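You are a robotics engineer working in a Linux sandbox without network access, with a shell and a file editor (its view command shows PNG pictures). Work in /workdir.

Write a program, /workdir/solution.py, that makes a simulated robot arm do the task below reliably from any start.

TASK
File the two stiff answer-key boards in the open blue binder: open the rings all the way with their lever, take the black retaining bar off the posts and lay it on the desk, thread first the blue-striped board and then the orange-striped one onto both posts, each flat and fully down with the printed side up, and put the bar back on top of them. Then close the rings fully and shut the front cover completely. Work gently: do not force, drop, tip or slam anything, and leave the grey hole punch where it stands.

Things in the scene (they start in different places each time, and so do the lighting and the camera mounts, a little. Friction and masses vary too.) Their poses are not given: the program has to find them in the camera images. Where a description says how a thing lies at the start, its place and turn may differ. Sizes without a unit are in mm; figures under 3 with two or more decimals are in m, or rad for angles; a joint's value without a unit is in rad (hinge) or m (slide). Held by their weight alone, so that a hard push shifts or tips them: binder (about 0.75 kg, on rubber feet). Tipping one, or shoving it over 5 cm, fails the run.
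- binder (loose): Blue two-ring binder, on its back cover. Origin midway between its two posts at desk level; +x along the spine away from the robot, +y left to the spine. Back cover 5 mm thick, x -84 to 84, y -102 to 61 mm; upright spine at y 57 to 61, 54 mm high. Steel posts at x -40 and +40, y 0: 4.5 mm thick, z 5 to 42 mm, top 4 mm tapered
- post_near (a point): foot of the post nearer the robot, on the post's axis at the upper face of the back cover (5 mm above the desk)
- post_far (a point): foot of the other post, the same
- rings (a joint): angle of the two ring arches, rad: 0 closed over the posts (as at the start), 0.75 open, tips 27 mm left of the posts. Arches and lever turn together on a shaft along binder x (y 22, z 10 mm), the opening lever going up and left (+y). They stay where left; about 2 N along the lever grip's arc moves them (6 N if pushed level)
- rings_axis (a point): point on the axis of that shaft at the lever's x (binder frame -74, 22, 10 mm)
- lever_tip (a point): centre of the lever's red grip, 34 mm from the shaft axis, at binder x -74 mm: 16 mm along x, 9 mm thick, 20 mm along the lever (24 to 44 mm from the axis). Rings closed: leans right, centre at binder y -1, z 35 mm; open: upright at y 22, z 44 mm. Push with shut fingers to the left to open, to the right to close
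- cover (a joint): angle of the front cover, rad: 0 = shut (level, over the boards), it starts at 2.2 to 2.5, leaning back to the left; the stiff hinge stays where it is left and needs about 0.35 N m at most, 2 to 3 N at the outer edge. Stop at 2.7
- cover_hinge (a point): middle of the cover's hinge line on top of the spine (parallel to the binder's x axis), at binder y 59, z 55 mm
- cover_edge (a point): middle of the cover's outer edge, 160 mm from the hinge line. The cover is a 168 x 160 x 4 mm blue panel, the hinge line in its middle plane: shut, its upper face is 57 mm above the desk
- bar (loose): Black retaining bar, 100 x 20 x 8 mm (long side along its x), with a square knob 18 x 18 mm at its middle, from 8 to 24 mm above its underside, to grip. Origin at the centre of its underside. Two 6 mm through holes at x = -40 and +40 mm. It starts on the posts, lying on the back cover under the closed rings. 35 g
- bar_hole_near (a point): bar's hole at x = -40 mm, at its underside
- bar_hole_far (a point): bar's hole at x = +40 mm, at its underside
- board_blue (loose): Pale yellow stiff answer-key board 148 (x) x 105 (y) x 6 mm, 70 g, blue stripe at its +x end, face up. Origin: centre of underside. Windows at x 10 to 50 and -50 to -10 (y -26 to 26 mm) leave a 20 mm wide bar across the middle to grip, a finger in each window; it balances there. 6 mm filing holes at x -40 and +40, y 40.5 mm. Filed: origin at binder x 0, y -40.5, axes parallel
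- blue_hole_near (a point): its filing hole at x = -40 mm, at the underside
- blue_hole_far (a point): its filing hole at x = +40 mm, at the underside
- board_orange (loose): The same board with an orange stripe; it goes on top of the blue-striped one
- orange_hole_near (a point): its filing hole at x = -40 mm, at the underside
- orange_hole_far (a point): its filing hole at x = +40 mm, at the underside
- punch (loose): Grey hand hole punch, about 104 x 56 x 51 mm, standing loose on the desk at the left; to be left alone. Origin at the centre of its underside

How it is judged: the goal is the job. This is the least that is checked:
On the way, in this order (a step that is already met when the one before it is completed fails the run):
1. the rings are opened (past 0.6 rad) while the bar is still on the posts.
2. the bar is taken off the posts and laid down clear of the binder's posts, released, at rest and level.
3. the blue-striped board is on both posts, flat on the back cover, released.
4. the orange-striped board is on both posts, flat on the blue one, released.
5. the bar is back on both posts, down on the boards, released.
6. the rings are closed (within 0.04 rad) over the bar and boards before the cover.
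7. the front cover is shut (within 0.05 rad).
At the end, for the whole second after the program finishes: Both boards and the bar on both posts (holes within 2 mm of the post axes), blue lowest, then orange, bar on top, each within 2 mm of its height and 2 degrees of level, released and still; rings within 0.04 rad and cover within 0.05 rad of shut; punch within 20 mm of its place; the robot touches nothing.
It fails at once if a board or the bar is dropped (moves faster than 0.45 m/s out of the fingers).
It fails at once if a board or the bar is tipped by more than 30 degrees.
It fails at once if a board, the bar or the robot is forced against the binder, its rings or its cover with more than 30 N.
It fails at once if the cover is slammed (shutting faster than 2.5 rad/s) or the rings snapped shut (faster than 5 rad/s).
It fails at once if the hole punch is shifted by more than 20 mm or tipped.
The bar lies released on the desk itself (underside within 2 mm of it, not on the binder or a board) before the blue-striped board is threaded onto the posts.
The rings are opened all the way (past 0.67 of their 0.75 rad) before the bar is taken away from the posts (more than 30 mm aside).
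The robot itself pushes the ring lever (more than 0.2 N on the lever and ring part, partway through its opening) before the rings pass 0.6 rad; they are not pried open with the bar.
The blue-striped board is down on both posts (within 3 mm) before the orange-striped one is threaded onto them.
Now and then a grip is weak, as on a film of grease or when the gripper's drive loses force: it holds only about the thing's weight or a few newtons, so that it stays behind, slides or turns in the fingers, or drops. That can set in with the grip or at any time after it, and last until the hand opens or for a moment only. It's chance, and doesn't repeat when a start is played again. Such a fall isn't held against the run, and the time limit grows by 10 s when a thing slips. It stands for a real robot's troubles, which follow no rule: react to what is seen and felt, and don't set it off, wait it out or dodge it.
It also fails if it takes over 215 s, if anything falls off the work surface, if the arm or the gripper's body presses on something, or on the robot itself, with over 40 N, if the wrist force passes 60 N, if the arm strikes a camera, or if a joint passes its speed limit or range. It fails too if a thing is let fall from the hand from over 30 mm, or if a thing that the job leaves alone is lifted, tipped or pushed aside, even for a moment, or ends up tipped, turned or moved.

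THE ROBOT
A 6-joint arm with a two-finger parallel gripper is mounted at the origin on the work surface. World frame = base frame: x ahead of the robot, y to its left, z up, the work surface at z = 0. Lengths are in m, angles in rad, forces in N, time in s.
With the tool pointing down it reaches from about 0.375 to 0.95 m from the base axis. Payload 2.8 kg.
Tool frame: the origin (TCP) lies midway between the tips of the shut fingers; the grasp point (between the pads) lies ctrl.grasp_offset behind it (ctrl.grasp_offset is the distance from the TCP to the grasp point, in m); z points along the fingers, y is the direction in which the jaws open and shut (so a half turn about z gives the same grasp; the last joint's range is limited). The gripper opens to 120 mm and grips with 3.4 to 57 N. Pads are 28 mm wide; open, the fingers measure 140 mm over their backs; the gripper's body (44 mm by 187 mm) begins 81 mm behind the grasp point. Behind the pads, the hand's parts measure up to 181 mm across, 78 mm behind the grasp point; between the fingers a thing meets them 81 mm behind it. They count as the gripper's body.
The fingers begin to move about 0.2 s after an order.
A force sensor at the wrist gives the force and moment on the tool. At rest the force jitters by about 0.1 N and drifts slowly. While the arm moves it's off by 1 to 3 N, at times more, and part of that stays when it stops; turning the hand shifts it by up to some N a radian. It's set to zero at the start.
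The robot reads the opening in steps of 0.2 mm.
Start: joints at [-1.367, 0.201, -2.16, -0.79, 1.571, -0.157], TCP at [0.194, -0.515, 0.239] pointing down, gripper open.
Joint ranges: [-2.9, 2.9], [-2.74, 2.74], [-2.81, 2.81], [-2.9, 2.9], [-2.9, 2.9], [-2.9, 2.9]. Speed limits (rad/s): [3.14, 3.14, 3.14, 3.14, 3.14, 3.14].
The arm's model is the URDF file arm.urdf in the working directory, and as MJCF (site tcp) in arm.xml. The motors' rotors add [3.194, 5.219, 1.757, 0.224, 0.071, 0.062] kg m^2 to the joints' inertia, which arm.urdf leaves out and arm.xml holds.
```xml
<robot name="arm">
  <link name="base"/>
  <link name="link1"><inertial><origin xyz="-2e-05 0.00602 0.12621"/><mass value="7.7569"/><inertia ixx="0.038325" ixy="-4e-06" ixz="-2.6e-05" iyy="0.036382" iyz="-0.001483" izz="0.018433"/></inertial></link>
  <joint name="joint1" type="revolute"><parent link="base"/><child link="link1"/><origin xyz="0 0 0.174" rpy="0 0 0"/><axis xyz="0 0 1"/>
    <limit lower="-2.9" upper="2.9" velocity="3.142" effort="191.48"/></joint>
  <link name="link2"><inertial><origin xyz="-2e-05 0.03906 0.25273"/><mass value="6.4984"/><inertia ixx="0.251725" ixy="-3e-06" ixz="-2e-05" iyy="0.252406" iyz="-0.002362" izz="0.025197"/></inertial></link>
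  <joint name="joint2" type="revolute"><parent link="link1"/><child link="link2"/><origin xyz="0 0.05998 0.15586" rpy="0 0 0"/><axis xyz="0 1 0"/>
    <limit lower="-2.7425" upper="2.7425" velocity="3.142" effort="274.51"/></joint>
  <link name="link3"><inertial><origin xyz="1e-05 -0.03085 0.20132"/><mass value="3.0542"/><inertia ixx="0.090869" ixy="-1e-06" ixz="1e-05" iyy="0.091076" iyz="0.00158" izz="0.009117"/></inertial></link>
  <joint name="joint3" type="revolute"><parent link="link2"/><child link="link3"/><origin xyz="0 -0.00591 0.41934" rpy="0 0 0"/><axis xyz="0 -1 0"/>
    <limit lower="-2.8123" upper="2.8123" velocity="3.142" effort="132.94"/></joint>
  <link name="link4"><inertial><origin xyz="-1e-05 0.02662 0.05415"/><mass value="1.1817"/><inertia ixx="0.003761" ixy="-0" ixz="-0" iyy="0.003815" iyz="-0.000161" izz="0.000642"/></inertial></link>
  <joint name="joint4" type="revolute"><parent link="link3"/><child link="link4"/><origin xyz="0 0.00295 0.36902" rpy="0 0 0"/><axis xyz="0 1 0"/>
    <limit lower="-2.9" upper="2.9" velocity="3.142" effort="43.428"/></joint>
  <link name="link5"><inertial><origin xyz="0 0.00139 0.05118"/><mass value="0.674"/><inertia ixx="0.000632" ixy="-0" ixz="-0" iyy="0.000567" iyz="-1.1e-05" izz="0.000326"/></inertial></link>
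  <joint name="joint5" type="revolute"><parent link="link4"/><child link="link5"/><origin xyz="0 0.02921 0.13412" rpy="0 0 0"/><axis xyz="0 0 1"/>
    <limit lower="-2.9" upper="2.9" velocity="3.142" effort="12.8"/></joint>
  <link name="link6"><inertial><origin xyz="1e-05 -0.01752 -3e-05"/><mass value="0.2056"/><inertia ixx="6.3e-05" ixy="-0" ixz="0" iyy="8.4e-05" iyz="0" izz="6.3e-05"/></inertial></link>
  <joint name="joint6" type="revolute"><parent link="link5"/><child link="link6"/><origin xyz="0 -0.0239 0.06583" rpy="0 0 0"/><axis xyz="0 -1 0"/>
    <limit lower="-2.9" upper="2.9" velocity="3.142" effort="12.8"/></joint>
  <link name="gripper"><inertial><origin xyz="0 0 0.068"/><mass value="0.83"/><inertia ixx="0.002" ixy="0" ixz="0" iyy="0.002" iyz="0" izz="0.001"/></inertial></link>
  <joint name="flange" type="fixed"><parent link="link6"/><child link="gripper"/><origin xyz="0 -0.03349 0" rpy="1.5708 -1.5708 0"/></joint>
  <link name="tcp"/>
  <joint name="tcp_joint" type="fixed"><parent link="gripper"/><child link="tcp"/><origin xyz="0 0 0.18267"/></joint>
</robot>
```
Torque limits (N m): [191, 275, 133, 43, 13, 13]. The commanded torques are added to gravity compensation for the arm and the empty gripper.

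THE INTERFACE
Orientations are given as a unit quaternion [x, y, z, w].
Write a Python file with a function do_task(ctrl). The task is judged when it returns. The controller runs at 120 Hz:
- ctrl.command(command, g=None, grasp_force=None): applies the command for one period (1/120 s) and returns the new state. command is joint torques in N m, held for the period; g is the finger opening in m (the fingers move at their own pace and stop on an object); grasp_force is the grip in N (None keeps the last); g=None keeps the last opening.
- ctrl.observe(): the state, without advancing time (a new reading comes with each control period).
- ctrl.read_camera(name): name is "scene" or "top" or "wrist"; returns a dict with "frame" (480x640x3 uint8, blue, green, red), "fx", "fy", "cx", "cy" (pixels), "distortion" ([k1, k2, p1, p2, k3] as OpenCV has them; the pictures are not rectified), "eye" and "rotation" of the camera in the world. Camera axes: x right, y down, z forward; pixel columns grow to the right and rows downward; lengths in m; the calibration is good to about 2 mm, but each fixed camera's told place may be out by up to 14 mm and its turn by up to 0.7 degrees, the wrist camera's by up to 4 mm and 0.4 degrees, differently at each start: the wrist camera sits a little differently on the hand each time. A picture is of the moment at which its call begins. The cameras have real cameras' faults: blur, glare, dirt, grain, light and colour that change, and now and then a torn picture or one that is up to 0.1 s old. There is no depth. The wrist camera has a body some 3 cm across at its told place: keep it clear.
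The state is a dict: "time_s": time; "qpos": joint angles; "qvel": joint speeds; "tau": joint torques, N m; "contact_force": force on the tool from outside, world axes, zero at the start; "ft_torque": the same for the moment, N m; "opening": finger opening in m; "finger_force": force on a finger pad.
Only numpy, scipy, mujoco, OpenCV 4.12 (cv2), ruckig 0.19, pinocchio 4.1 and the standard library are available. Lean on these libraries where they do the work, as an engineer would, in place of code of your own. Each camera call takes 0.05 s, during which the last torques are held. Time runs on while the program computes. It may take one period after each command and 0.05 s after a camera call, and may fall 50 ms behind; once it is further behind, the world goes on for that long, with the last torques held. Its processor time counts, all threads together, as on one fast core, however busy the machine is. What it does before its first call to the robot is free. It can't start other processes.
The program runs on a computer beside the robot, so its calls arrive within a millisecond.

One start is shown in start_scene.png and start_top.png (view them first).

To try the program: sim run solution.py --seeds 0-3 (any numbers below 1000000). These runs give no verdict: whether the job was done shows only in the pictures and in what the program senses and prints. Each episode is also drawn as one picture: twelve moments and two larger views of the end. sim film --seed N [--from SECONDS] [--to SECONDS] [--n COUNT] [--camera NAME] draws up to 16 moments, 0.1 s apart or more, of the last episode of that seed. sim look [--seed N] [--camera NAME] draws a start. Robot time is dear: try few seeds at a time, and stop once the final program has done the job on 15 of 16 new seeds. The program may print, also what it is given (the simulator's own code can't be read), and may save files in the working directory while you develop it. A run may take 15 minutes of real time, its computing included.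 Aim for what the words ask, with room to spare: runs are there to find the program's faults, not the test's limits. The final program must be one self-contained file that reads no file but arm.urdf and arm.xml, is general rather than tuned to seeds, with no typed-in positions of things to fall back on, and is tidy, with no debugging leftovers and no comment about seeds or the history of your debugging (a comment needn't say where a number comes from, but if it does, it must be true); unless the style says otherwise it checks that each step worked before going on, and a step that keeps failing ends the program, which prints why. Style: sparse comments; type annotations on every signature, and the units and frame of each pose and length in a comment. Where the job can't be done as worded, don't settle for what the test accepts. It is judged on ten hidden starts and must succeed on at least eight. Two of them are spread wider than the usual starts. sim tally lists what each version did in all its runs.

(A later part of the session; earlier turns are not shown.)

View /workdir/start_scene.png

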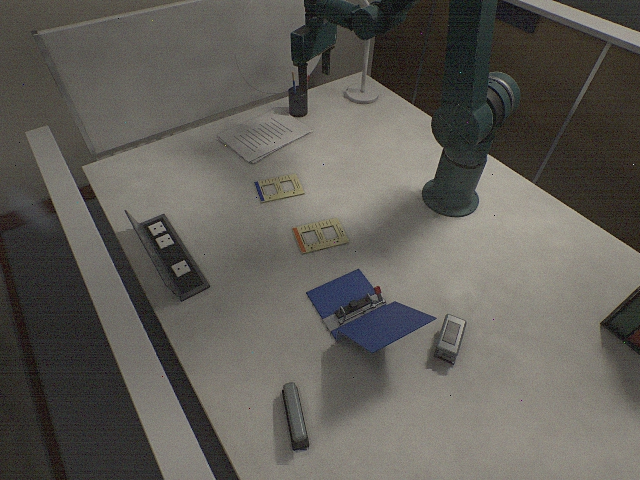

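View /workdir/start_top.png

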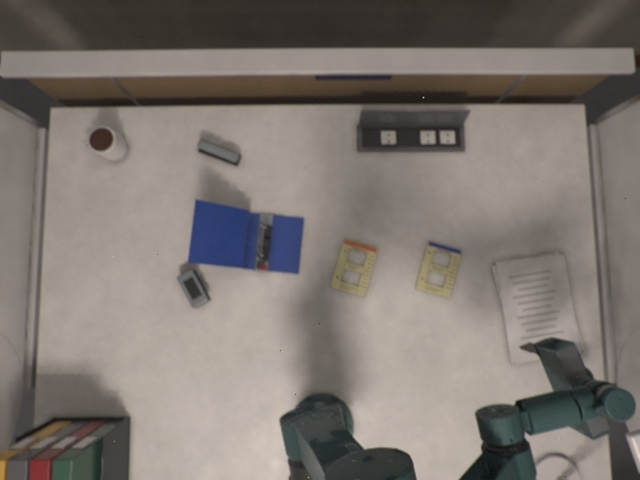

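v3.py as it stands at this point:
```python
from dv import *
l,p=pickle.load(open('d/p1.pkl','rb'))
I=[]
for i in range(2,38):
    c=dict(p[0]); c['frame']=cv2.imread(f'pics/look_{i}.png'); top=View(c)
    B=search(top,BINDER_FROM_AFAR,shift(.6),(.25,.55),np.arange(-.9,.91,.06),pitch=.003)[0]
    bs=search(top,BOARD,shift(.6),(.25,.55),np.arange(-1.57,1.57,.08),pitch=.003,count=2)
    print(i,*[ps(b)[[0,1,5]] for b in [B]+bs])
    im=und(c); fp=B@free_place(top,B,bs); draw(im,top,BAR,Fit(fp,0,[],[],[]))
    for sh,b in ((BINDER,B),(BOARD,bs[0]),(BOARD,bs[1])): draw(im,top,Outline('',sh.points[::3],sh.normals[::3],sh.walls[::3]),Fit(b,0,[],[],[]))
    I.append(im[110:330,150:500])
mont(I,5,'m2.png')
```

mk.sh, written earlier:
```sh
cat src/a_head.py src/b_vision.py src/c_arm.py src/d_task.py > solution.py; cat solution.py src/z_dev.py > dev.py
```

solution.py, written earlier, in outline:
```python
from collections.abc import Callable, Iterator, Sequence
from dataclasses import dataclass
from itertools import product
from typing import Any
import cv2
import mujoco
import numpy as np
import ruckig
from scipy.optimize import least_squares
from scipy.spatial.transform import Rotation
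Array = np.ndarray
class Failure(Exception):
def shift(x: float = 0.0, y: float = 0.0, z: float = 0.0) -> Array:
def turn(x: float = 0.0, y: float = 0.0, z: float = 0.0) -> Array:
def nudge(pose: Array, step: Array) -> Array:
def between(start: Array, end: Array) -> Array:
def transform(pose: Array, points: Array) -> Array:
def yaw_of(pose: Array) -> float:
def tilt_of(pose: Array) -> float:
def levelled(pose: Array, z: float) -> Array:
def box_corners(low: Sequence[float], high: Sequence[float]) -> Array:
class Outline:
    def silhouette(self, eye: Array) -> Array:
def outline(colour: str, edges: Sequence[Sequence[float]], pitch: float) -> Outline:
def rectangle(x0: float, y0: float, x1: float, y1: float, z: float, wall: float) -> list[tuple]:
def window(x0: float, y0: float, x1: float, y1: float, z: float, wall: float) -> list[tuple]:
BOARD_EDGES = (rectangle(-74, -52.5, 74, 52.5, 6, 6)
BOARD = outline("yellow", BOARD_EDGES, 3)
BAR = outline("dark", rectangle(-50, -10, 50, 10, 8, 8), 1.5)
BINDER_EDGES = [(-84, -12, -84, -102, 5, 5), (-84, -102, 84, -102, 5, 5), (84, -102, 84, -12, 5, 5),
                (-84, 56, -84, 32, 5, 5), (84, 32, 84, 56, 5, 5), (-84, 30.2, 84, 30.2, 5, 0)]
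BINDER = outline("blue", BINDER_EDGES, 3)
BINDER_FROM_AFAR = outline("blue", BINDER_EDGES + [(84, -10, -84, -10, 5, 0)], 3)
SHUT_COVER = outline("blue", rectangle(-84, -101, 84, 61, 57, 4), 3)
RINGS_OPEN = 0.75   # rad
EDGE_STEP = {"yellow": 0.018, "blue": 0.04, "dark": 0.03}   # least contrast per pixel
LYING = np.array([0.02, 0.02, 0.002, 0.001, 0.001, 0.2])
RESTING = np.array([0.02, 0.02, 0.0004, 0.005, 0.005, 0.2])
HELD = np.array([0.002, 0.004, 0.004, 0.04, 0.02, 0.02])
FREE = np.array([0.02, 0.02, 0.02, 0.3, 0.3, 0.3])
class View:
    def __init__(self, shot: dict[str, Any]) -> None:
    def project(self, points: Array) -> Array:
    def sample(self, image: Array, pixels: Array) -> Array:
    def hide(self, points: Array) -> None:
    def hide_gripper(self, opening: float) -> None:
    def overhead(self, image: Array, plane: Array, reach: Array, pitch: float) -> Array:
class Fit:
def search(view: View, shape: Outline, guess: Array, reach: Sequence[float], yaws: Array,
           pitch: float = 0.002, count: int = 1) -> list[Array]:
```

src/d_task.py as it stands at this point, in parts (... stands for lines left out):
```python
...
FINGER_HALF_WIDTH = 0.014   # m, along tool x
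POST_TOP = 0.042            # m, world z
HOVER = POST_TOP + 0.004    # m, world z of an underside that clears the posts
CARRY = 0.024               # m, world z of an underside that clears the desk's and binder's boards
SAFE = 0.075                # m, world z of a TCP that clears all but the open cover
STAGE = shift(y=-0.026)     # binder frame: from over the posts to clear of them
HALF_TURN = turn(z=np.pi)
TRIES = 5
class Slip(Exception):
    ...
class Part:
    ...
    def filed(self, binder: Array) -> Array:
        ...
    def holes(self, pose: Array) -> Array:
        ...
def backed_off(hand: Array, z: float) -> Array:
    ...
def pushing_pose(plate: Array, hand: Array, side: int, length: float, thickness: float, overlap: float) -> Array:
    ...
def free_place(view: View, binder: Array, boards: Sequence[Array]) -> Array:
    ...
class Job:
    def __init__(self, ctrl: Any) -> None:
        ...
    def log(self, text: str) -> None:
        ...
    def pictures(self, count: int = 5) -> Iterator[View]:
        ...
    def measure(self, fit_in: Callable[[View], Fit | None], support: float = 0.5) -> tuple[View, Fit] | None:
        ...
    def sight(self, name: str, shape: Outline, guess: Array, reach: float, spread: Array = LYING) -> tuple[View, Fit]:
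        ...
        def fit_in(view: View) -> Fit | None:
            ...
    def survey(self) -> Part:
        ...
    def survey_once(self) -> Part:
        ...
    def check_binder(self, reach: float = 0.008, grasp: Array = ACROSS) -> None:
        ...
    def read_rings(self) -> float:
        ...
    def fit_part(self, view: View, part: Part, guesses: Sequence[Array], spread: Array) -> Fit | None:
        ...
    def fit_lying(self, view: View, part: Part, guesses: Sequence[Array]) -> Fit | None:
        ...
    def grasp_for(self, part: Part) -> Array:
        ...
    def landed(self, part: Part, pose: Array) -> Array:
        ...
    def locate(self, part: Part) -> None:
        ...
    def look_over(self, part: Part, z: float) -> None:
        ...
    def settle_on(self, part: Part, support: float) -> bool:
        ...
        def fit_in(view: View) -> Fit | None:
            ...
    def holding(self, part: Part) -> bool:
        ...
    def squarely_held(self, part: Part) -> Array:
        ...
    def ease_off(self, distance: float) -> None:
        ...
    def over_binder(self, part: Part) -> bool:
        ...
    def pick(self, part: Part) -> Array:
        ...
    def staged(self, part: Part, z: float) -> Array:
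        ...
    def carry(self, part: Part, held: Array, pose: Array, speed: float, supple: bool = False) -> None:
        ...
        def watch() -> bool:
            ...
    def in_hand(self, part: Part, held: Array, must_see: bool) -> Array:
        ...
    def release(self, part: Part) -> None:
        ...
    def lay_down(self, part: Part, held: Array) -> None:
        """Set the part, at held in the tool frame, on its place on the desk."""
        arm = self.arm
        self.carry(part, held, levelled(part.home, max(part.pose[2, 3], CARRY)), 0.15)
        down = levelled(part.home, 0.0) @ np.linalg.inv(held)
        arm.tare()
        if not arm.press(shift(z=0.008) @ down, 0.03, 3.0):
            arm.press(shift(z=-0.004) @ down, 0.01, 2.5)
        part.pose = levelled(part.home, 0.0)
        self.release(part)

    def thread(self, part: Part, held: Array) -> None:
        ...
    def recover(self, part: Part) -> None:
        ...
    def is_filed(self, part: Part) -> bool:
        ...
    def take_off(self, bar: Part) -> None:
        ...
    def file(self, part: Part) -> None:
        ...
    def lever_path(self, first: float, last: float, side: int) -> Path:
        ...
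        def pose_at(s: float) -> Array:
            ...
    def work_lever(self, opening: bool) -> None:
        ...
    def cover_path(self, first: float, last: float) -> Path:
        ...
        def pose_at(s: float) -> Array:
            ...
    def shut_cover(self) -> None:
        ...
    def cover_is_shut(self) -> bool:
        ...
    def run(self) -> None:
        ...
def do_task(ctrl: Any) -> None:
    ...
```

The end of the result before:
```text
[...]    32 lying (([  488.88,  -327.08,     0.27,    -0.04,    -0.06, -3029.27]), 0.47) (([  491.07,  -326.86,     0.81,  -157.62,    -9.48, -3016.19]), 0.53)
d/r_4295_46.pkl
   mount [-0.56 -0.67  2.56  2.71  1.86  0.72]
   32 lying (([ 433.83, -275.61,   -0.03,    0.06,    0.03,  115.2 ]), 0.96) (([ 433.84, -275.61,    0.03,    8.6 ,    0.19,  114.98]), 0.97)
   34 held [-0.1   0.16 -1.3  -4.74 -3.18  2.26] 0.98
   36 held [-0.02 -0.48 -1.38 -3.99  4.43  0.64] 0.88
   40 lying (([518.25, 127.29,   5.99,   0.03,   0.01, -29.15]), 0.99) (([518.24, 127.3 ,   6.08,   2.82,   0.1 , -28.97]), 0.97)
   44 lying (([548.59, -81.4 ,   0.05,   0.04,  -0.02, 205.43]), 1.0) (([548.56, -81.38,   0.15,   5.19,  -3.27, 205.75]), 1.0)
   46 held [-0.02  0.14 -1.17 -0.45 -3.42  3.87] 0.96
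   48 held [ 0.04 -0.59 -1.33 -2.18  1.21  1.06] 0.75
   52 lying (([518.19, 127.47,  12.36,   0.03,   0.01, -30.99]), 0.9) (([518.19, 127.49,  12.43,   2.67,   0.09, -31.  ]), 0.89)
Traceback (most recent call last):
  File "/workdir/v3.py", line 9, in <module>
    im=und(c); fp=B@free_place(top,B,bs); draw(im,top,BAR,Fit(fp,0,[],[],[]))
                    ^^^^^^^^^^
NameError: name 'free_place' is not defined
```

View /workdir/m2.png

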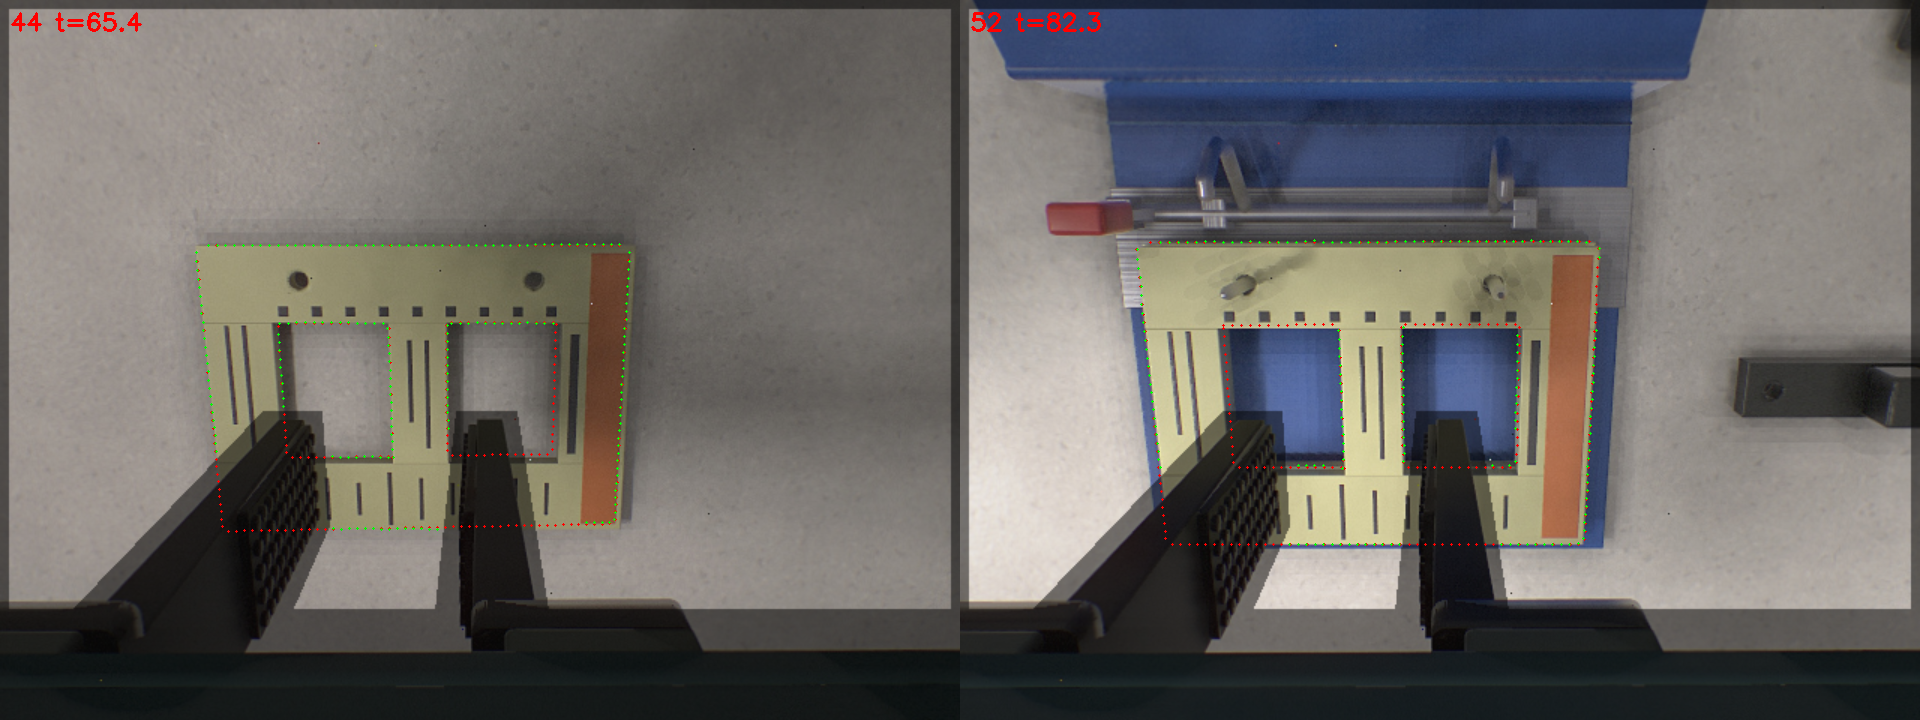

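```bash
cd /workdir; sed -i "s|^exec(.*|from solution import *|" dv.py; python3 v3.py > top2.txt && echo ok
```

View /workdir/m2.png

```text
ok
```

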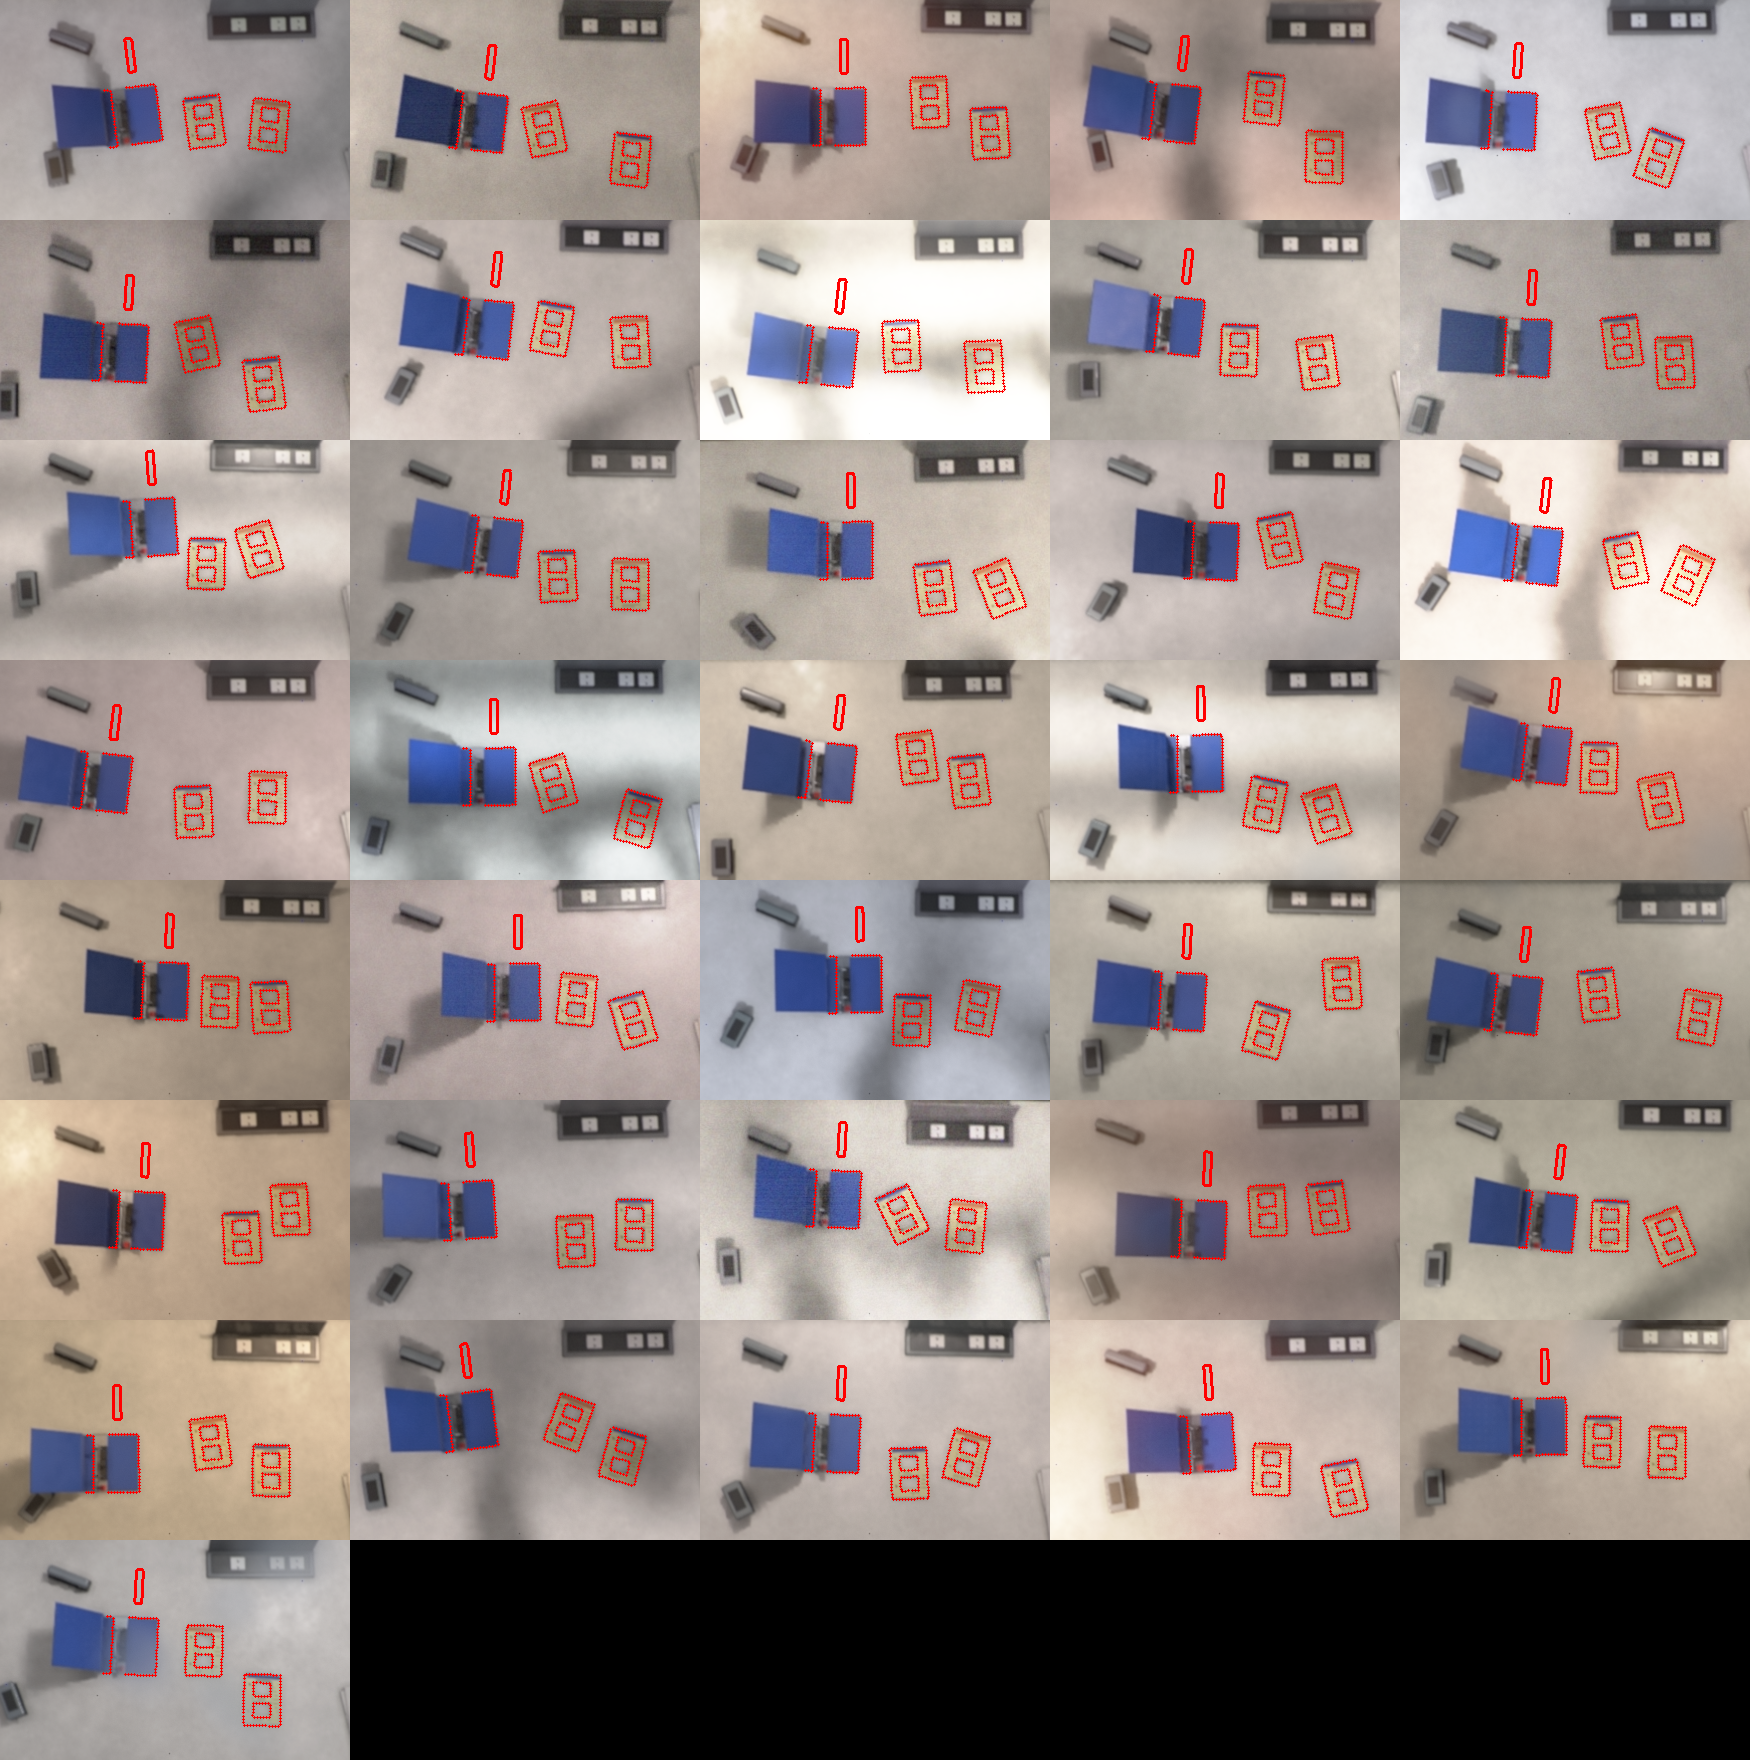

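```bash
cd /workdir; sed -i 's/levelled(part.home, max(part.pose\[2, 3\], CARRY))/levelled(part.home, CARRY)/' src/d_task.py; sh mk.sh; rm d/r_*; sim run dev.py --seeds 3,11,14,18 | grep -v drawn; for f in d/r_*.txt; do echo $f; grep -E "sight" $f | awk '{printf "%s ",$NF}'; echo; grep -vE "sight|\*\*|contact" $f; done
```

```bash
cd /workdir; mkdir -p d/old; mv d/r_* d/old; (cat dev.py src/y_inject.py; echo "_PLAN[:]=[('bar',lambda p:p[0]>45),('blue',lambda p:p[1]>-52 and p[2]>44),('bar',lambda p:p[0]<110 and p[0]>50)]") > inj.py; sim run inj.py --seeds 7 | head -3; cat d/r_*.txt | tail -n +11
```

```text
seed 3: ran (125.67 s, 0.54 s of it while the program computed)
  peaks (forces smoothed over 0.04 s; joint_speed as a share of its limit): {'wrist_N': 7.53, 'joint_speed': 0.56}
  printed:
      26.7 s  the rings are at 0.755 rad
      40.5 s  the bar lies on the desk
      62.3 s  the blue board is filed
      80.8 s  the orange board is filed
      99.5 s  the bar is filed
     108.9 s  the rings are at 0.000 rad
     123.8 s  the cover is shut
    tag 4223_162
seed 11: ran (126.12 s, 0.59 s of it while the program computed)
  peaks (forces smoothed over 0.04 s; joint_speed as a share of its limit): {'wrist_N': 7.54, 'joint_speed': 0.56}
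  printed:
      26.8 s  the rings are at 0.735 rad
      40.6 s  the bar lies on the desk
      60.4 s  the blue board is filed
      81.1 s  the orange board is filed
      99.9 s  the bar is filed
     109.4 s  the rings are at 0.005 rad
     124.3 s  the cover is shut
    tag 3985_85
seed 14: ran (124.56 s, 0.56 s of it while the program computed)
  peaks (forces smoothed over 0.04 s; joint_speed as a share of its limit): {'wrist_N': 7.95, 'joint_speed': 0.56}
  printed:
      26.8 s  the rings are at 0.755 rad
      40.6 s  the bar lies on the desk
      60.0 s  the blue board is filed
      79.3 s  the orange board is filed
      98.4 s  the bar is filed
     107.8 s  the rings are at 0.000 rad
     122.7 s  the cover is shut
    tag 4259_234
seed 18: ran (28.37 s, 0.45 s of it while the program computed)
  peaks (forces smoothed over 0.04 s; joint_speed as a share of its limit): {'wrist_N': 3.96, 'joint_speed': 0.56}
  printed:
      26.6 s  giving up: the wrist camera cannot make out the lever
    tag 4187_-13
4 run
d/r_3985_85.txt
0.99 0.94 1.00 0.95 0.94 0.97 1.00 0.99 1.00 0.97 0.97 0.97 0.97 0.96 0.97 0.97 0.98 0.99 
mount [ 0.6  -2.61 -1.7   1.95 -5.68 -0.68]
  40.6 pic28+2 settle_on [179.69 -39.69   0.12  -0.79  -0.01   4.39] 1.00
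  44.5 pic32+2 settle_on [  56.62 -236.71    0.02    0.06    0.03  162.6 ] 1.00
  49.9 pic34+2 in_hand [ 0.01  0.31 -1.64 -0.89 -5.45  0.3 ] 0.97
  53.4 pic36+2 in_hand [ 0.15 -0.68 -2.1   3.33  7.21 -2.35] 0.94
  60.4 pic40+2 settle_on [ -0.26 -40.98   5.9    0.04   0.03  -2.4 ] 0.99
  63.9 pic44+2 settle_on [  17.35 -487.35   -0.04    0.01   -0.02  125.3 ] 1.00
  69.3 pic46+2 in_hand [ 0.03  0.08 -1.67 -2.36 -1.49  1.25] 0.97
  74.5 pic48+2 in_hand [ 0.3  -0.96 -2.28 -5.94  8.57 -0.55] 0.68
  81.1 pic52+2 settle_on [ -0.3  -40.89  11.49   0.03   0.01  -1.19] 0.89
  83.6 pic56+2 settle_on [179.68 -39.62  -0.03  -0.76  -0.02   4.19] 1.00
  89.1 pic58+2 in_hand [ -0.01   0.29 -11.33   0.22  -0.41   0.05] 0.85
  92.7 pic60+2 in_hand [ -0.15   0.56 -10.44  -7.16   3.09  -0.4 ] 0.93
  99.9 pic64+2 settle_on [-0.23 -0.47 17.41 -0.13 -0.2  -0.19] 0.89
 124.3 pic76+2 cover_is_shut [-0.13  0.03 -1.7  -1.28  4.04 -0.66] 1.00
d/r_4187_-13.txt
0.95 0.91 0.86 0.95 0.94 0.96 0.99 0.99 0.97 0.94 
mount [ 0.32 -3.08  1.77 -0.07 -0.04  0.42]
d/r_4223_162.txt
0.97 1.00 1.00 1.00 1.00 1.00 1.00 0.99 0.99 0.97 0.97 0.96 0.97 0.96 0.96 0.96 0.96 0.99 
mount [0.43 0.07 1.95 2.69 2.36 0.53]
  40.5 pic28+2 settle_on [179.35 -39.91   0.07  -0.54   0.39  -1.3 ] 0.81
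  45.0 pic32+2 settle_on [ -43.6  -472.18    0.64    0.05   -0.01   63.67] 0.96
  50.4 pic34+2 in_hand [-0.11  0.36 -1.06  6.36 -3.51  0.75] 0.98
  55.5 pic36+2 in_hand [-0.06  0.28 -1.21  8.03 -1.13  0.66] 0.99
  62.3 pic40+2 settle_on [ -0.23 -40.8    6.19   0.13   0.03   0.21] 0.99
  65.0 pic44+2 settle_on [  43.43 -293.33    0.19   -0.01   -0.07   28.47] 0.99
  70.4 pic46+2 in_hand [-0.08  0.44 -1.2  -0.94 -4.62  1.44] 0.98
  74.3 pic48+2 in_hand [ 0.06 -0.26 -1.62 -0.13  4.66  1.92] 0.78
  80.8 pic52+2 settle_on [ -0.25 -40.38  12.31   0.04   0.     0.28] 0.91
  83.3 pic56+2 settle_on [179.37 -39.7    0.06   0.18   0.28  -1.19] 0.80
  88.8 pic58+2 in_hand [ -0.05   0.14 -11.27   1.41   3.69   0.18] 0.96
  92.3 pic60+2 in_hand [ -0.13   0.36 -10.66  -9.43   3.91  -1.26] 0.86
  99.5 pic64+2 settle_on [-0.55 -0.29 18.29  0.48 -0.28  0.18] 0.77
 123.8 pic76+2 cover_is_shut [-0.1   0.14 -1.7   2.61  2.13 -0.52] 1.00
d/r_4259_234.txt
0.97 0.99 1.00 0.98 0.99 1.00 0.99 0.99 0.99 0.96 0.96 0.96 0.97 0.96 0.96 0.97 0.96 0.99 
mount [-0.05 -1.95  0.49 -0.64  1.03  1.11]
  40.6 pic28+2 settle_on [179.32 -59.43  -0.14  -0.14   0.03   1.42] 0.95
  44.3 pic32+2 settle_on [-115.71 -183.76   -0.13   -0.03   -0.06  -87.53] 0.98
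  49.7 pic34+2 in_hand [ 0.34 -0.85 -1.77 -1.72 14.41 -0.11] 0.84
  53.1 pic36+2 in_hand [ 0.19 -0.72 -1.88 -5.21  9.7  -2.11] 0.76
  60.0 pic40+2 settle_on [ -0.61 -40.05   5.69  -0.02   0.05  -1.63] 1.00
  62.8 pic44+2 settle_on [ -86.88 -342.05   -0.38    0.     -0.05  192.07] 1.00
  68.1 pic46+2 in_hand [ 0.28 -0.73 -1.8  -0.04  9.06 -0.03] 0.80
  72.4 pic48+2 in_hand [  0.46  -0.51   0.95 -16.68 -28.74   3.65] 0.54
  79.3 pic52+2 settle_on [ -0.62 -40.21  11.74   0.03   0.04  -0.64] 0.90
  81.8 pic56+2 settle_on [179.28 -59.59  -0.26  -0.38   0.1    1.8 ] 0.90
  87.3 pic58+2 in_hand [  0.14  -1.4  -10.97  -2.05  13.9   30.14] 0.82
  90.8 pic60+2 in_hand [ -0.14   0.11 -10.65  -6.7   -5.1    2.27] 0.87
  98.4 pic64+2 settle_on [-0.16 -0.01 17.67 -0.01 -0.26 -3.82] 0.97
 122.7 pic76+2 cover_is_shut [-0.07  0.09 -1.44 -1.68 -2.53  1.41] 1.00
```

```text
seed 7: ran (199.91 s, 0.78 s of it while the program computed)
  peaks (forces smoothed over 0.04 s; joint_speed as a share of its limit): {'wrist_N': 6.7, 'joint_speed': 0.56}
  printed:
  26.6 pic23+2 sight [ 567.2   220.65   -0.13   -0.01   -0.02 -110.62] 0.97
  27.0 ** the rings are at 0.470 rad
  35.2 pic28+2 sight [ 567.35  221.08   -0.13   -0.03   -0.   -113.75] 0.98
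  35.6 ** the rings are at 0.750 rad
  42.9 INJECT [ 45.39 -29.23  40.66   0.    -0.    13.  ]
  44.1 ** the bar slipped out of the fingers
  46.5 pic33+5 settle_on NONE
  46.5 ** looking for the bar
  49.5 pic40+2 settle_on [ 92.81 -31.21   0.19   0.72  -0.09 -49.84] 0.59
  53.2 contact z=13.46 F=[-0.36  0.23  2.97]
  57.9 contact z=11.15 F=[-0.08  0.23  3.27]
  61.1 pic42+2 settle_on [180.95 -38.59   0.18   0.24   0.07  57.48] 1.00
  61.1 ** the bar lies on the desk
  63.0 pic44+2 sight [ 567.34  221.04   -0.15   -0.01    0.01 -113.4 ] 0.97
  65.5 pic46+2 settle_on [  -9.26 -381.98    0.62    0.15    0.05   -4.35] 0.93
  69.1 contact z=0.05 F=[-0.68  0.25  2.1 ]
  70.9 pic48+2 in_hand [-0.05 -0.33 -1.22  2.8   6.53  2.44] 0.96
  74.7 INJECT [  0.   -51.94  46.15  -0.    -0.    -0.  ]
  75.4 pic50+5 in_hand NONE
  75.4 ** the blue board slipped out of the fingers
  77.0 pic55+2 sight [ 567.34  221.06   -0.21    0.02    0.04 -113.63] 0.98
  77.7 pic57+2 settle_on [  0.04 -39.55   6.45   0.12   0.03  -3.54] 1.00
  77.7 ** the blue board is filed
  78.3 pic59+2 sight [ 567.34  221.05   -0.23    0.02    0.03 -113.41] 0.97
  81.3 pic61+2 settle_on [ -35.05 -533.45    0.2     0.12    0.02   46.97] 0.93
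  85.1 contact z=0.05 F=[-1.97  1.2   4.94]
  86.9 pic63+2 in_hand [-0.19  0.21 -1.07  1.23 -1.16  1.31] 0.97
  92.4 pic65+2 in_hand [-0.35 -0.33 -1.24  6.56 -8.69  3.19] 0.70
  95.7 contact z=12.51 F=[-0.1   0.09  3.77]
  98.2 pic67+2 sight [ 567.33  221.03    0.06   -0.1    -0.05 -113.91] 0.97
  99.0 pic69+2 settle_on [  0.   -39.19  12.6   -0.05  -0.07  -4.69] 0.79
  99.0 ** the orange board is filed
  99.6 pic71+2 sight [ 567.33  220.97    0.1    -0.12   -0.03 -113.96] 0.97
 101.4 pic73+2 settle_on [180.98 -38.45  -0.09  -0.19   0.04  59.39] 1.00
 106.9 pic75+2 in_hand [ -0.06  -1.31 -11.41  -1.13  15.89  30.38] 0.76
 107.8 INJECT [109.08 -34.3   23.65  -0.    -0.    54.1 ]
 110.5 pic77+2 in_hand [  2.14  -1.24 -15.67   0.85 -20.25  -3.43] 0.74
 110.5 ** the bar has moved in the fingers
 114.6 contact z=23.44 F=[-0.13  0.11  3.27]
 118.2 pic79+5 sight NONE
 118.2 ** the wrist camera cannot make out the binder; keeping its last measured pose
 120.2 pic84+2 settle_on [183.77 -39.02  -0.08  -0.42   0.17  50.81] 1.00
 125.7 pic86+2 in_hand [ -0.05  -1.47 -11.42  -1.31  15.95  31.77] 0.74
 129.3 pic88+2 in_hand [ -0.03  -1.45 -11.4   -1.81   5.56  37.65] 0.80
 131.4 contact z=41.51 F=[-2.28 -2.63  4.25]
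 131.4 ** the bar stopped 13 mm short
 132.8 pic90+2 in_hand [ -0.03  -1.45 -11.44   0.04   5.76  37.88] 0.79
 133.9 contact z=52.53 F=[-0.14 -0.3   3.58]
 133.9 ** the bar stopped 24 mm short
 135.0 pic92+2 in_hand [ -0.04  -1.45 -11.41  -1.3    5.92  37.79] 0.80
 137.1 contact z=41.55 F=[-1.87 -0.91  4.13]
 137.1 ** the bar stopped 13 mm short
 138.4 pic94+2 in_hand [ -0.08  -1.37 -11.19  -3.18   6.28  37.82] 0.83
 140.6 contact z=39.41 F=[ 2.51 -1.83  2.91]
 140.6 ** the bar stopped 11 mm short
 142.2 pic96+2 in_hand [ -0.06  -1.45 -11.4   -0.39   5.51  37.84] 0.79
 144.3 contact z=41.53 F=[-2.1  -2.17  4.33]
 144.3 ** the bar stopped 13 mm short
 145.1 ** the bar does not go down the posts
 150.3 contact z=10.99 F=[0.37 0.22 2.79]
 154.0 pic98+5 sight NONE
 154.0 ** the wrist camera cannot make out the binder; keeping its last measured pose
 156.0 pic103+2 settle_on [181.51 -38.77  -0.09  -0.17   0.07  54.27] 1.00
 161.5 pic105+2 in_hand [ -0.05  -1.45 -11.48  -1.21  16.15  31.87] 0.77
 165.1 pic107+2 in_hand [ -0.07  -1.36 -11.23  -3.13   5.78  38.17] 0.81
 167.4 contact z=40.49 F=[ 2.12 -1.81  3.38]
 167.4 ** the bar stopped 12 mm short
 168.9 pic109+2 in_hand [ -0.08  -1.36 -11.23  -3.02   6.16  38.17] 0.83
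 170.0 contact z=52.53 F=[-0.71 -0.19  3.05]
 170.0 ** the bar stopped 24 mm short
 171.1 pic111+2 in_hand [ -0.08  -1.35 -11.21  -3.03   6.01  38.17] 0.83
 173.6 contact z=36.77 F=[ 3.5  -0.34  2.53]
 173.6 ** the bar stopped 8 mm short
 175.1 pic113+2 in_hand [ -0.08  -1.35 -11.26  -0.35   4.85  38.66] 0.85
 178.3 contact z=28.34 F=[-0.96 -1.6   4.03]
 181.2 pic115+5 sight NONE
 181.2 ** the wrist camera cannot make out the binder; keeping its last measured pose
 182.4 pic120+2 settle_on [ -4.83   0.19  18.37  -0.02  -0.58 -12.98] 0.77
 185.3 contact z=41.23 F=[-2.03 -0.42  6.16]
 187.8 ** the fingers missed the bar
 189.0 pic122+5 sight NONE
 189.0 ** the wrist camera cannot make out the binder; keeping its last measured pose
 190.2 pic127+2 settle_on [ -4.87   0.24  18.38  -0.    -0.48 -14.45] 0.78
 193.1 contact z=41.22 F=[-2.35 -0.67  6.51]
 195.6 ** the fingers missed the bar
 196.7 pic129+5 sight NONE
 196.7 ** the wrist camera cannot make out the binder; keeping its last measured pose
 198.0 pic134+2 settle_on [ -4.86   0.18  18.38  -0.09  -0.49 -13.76] 0.73
 198.0 ** giving up: the bar could not be filed
```

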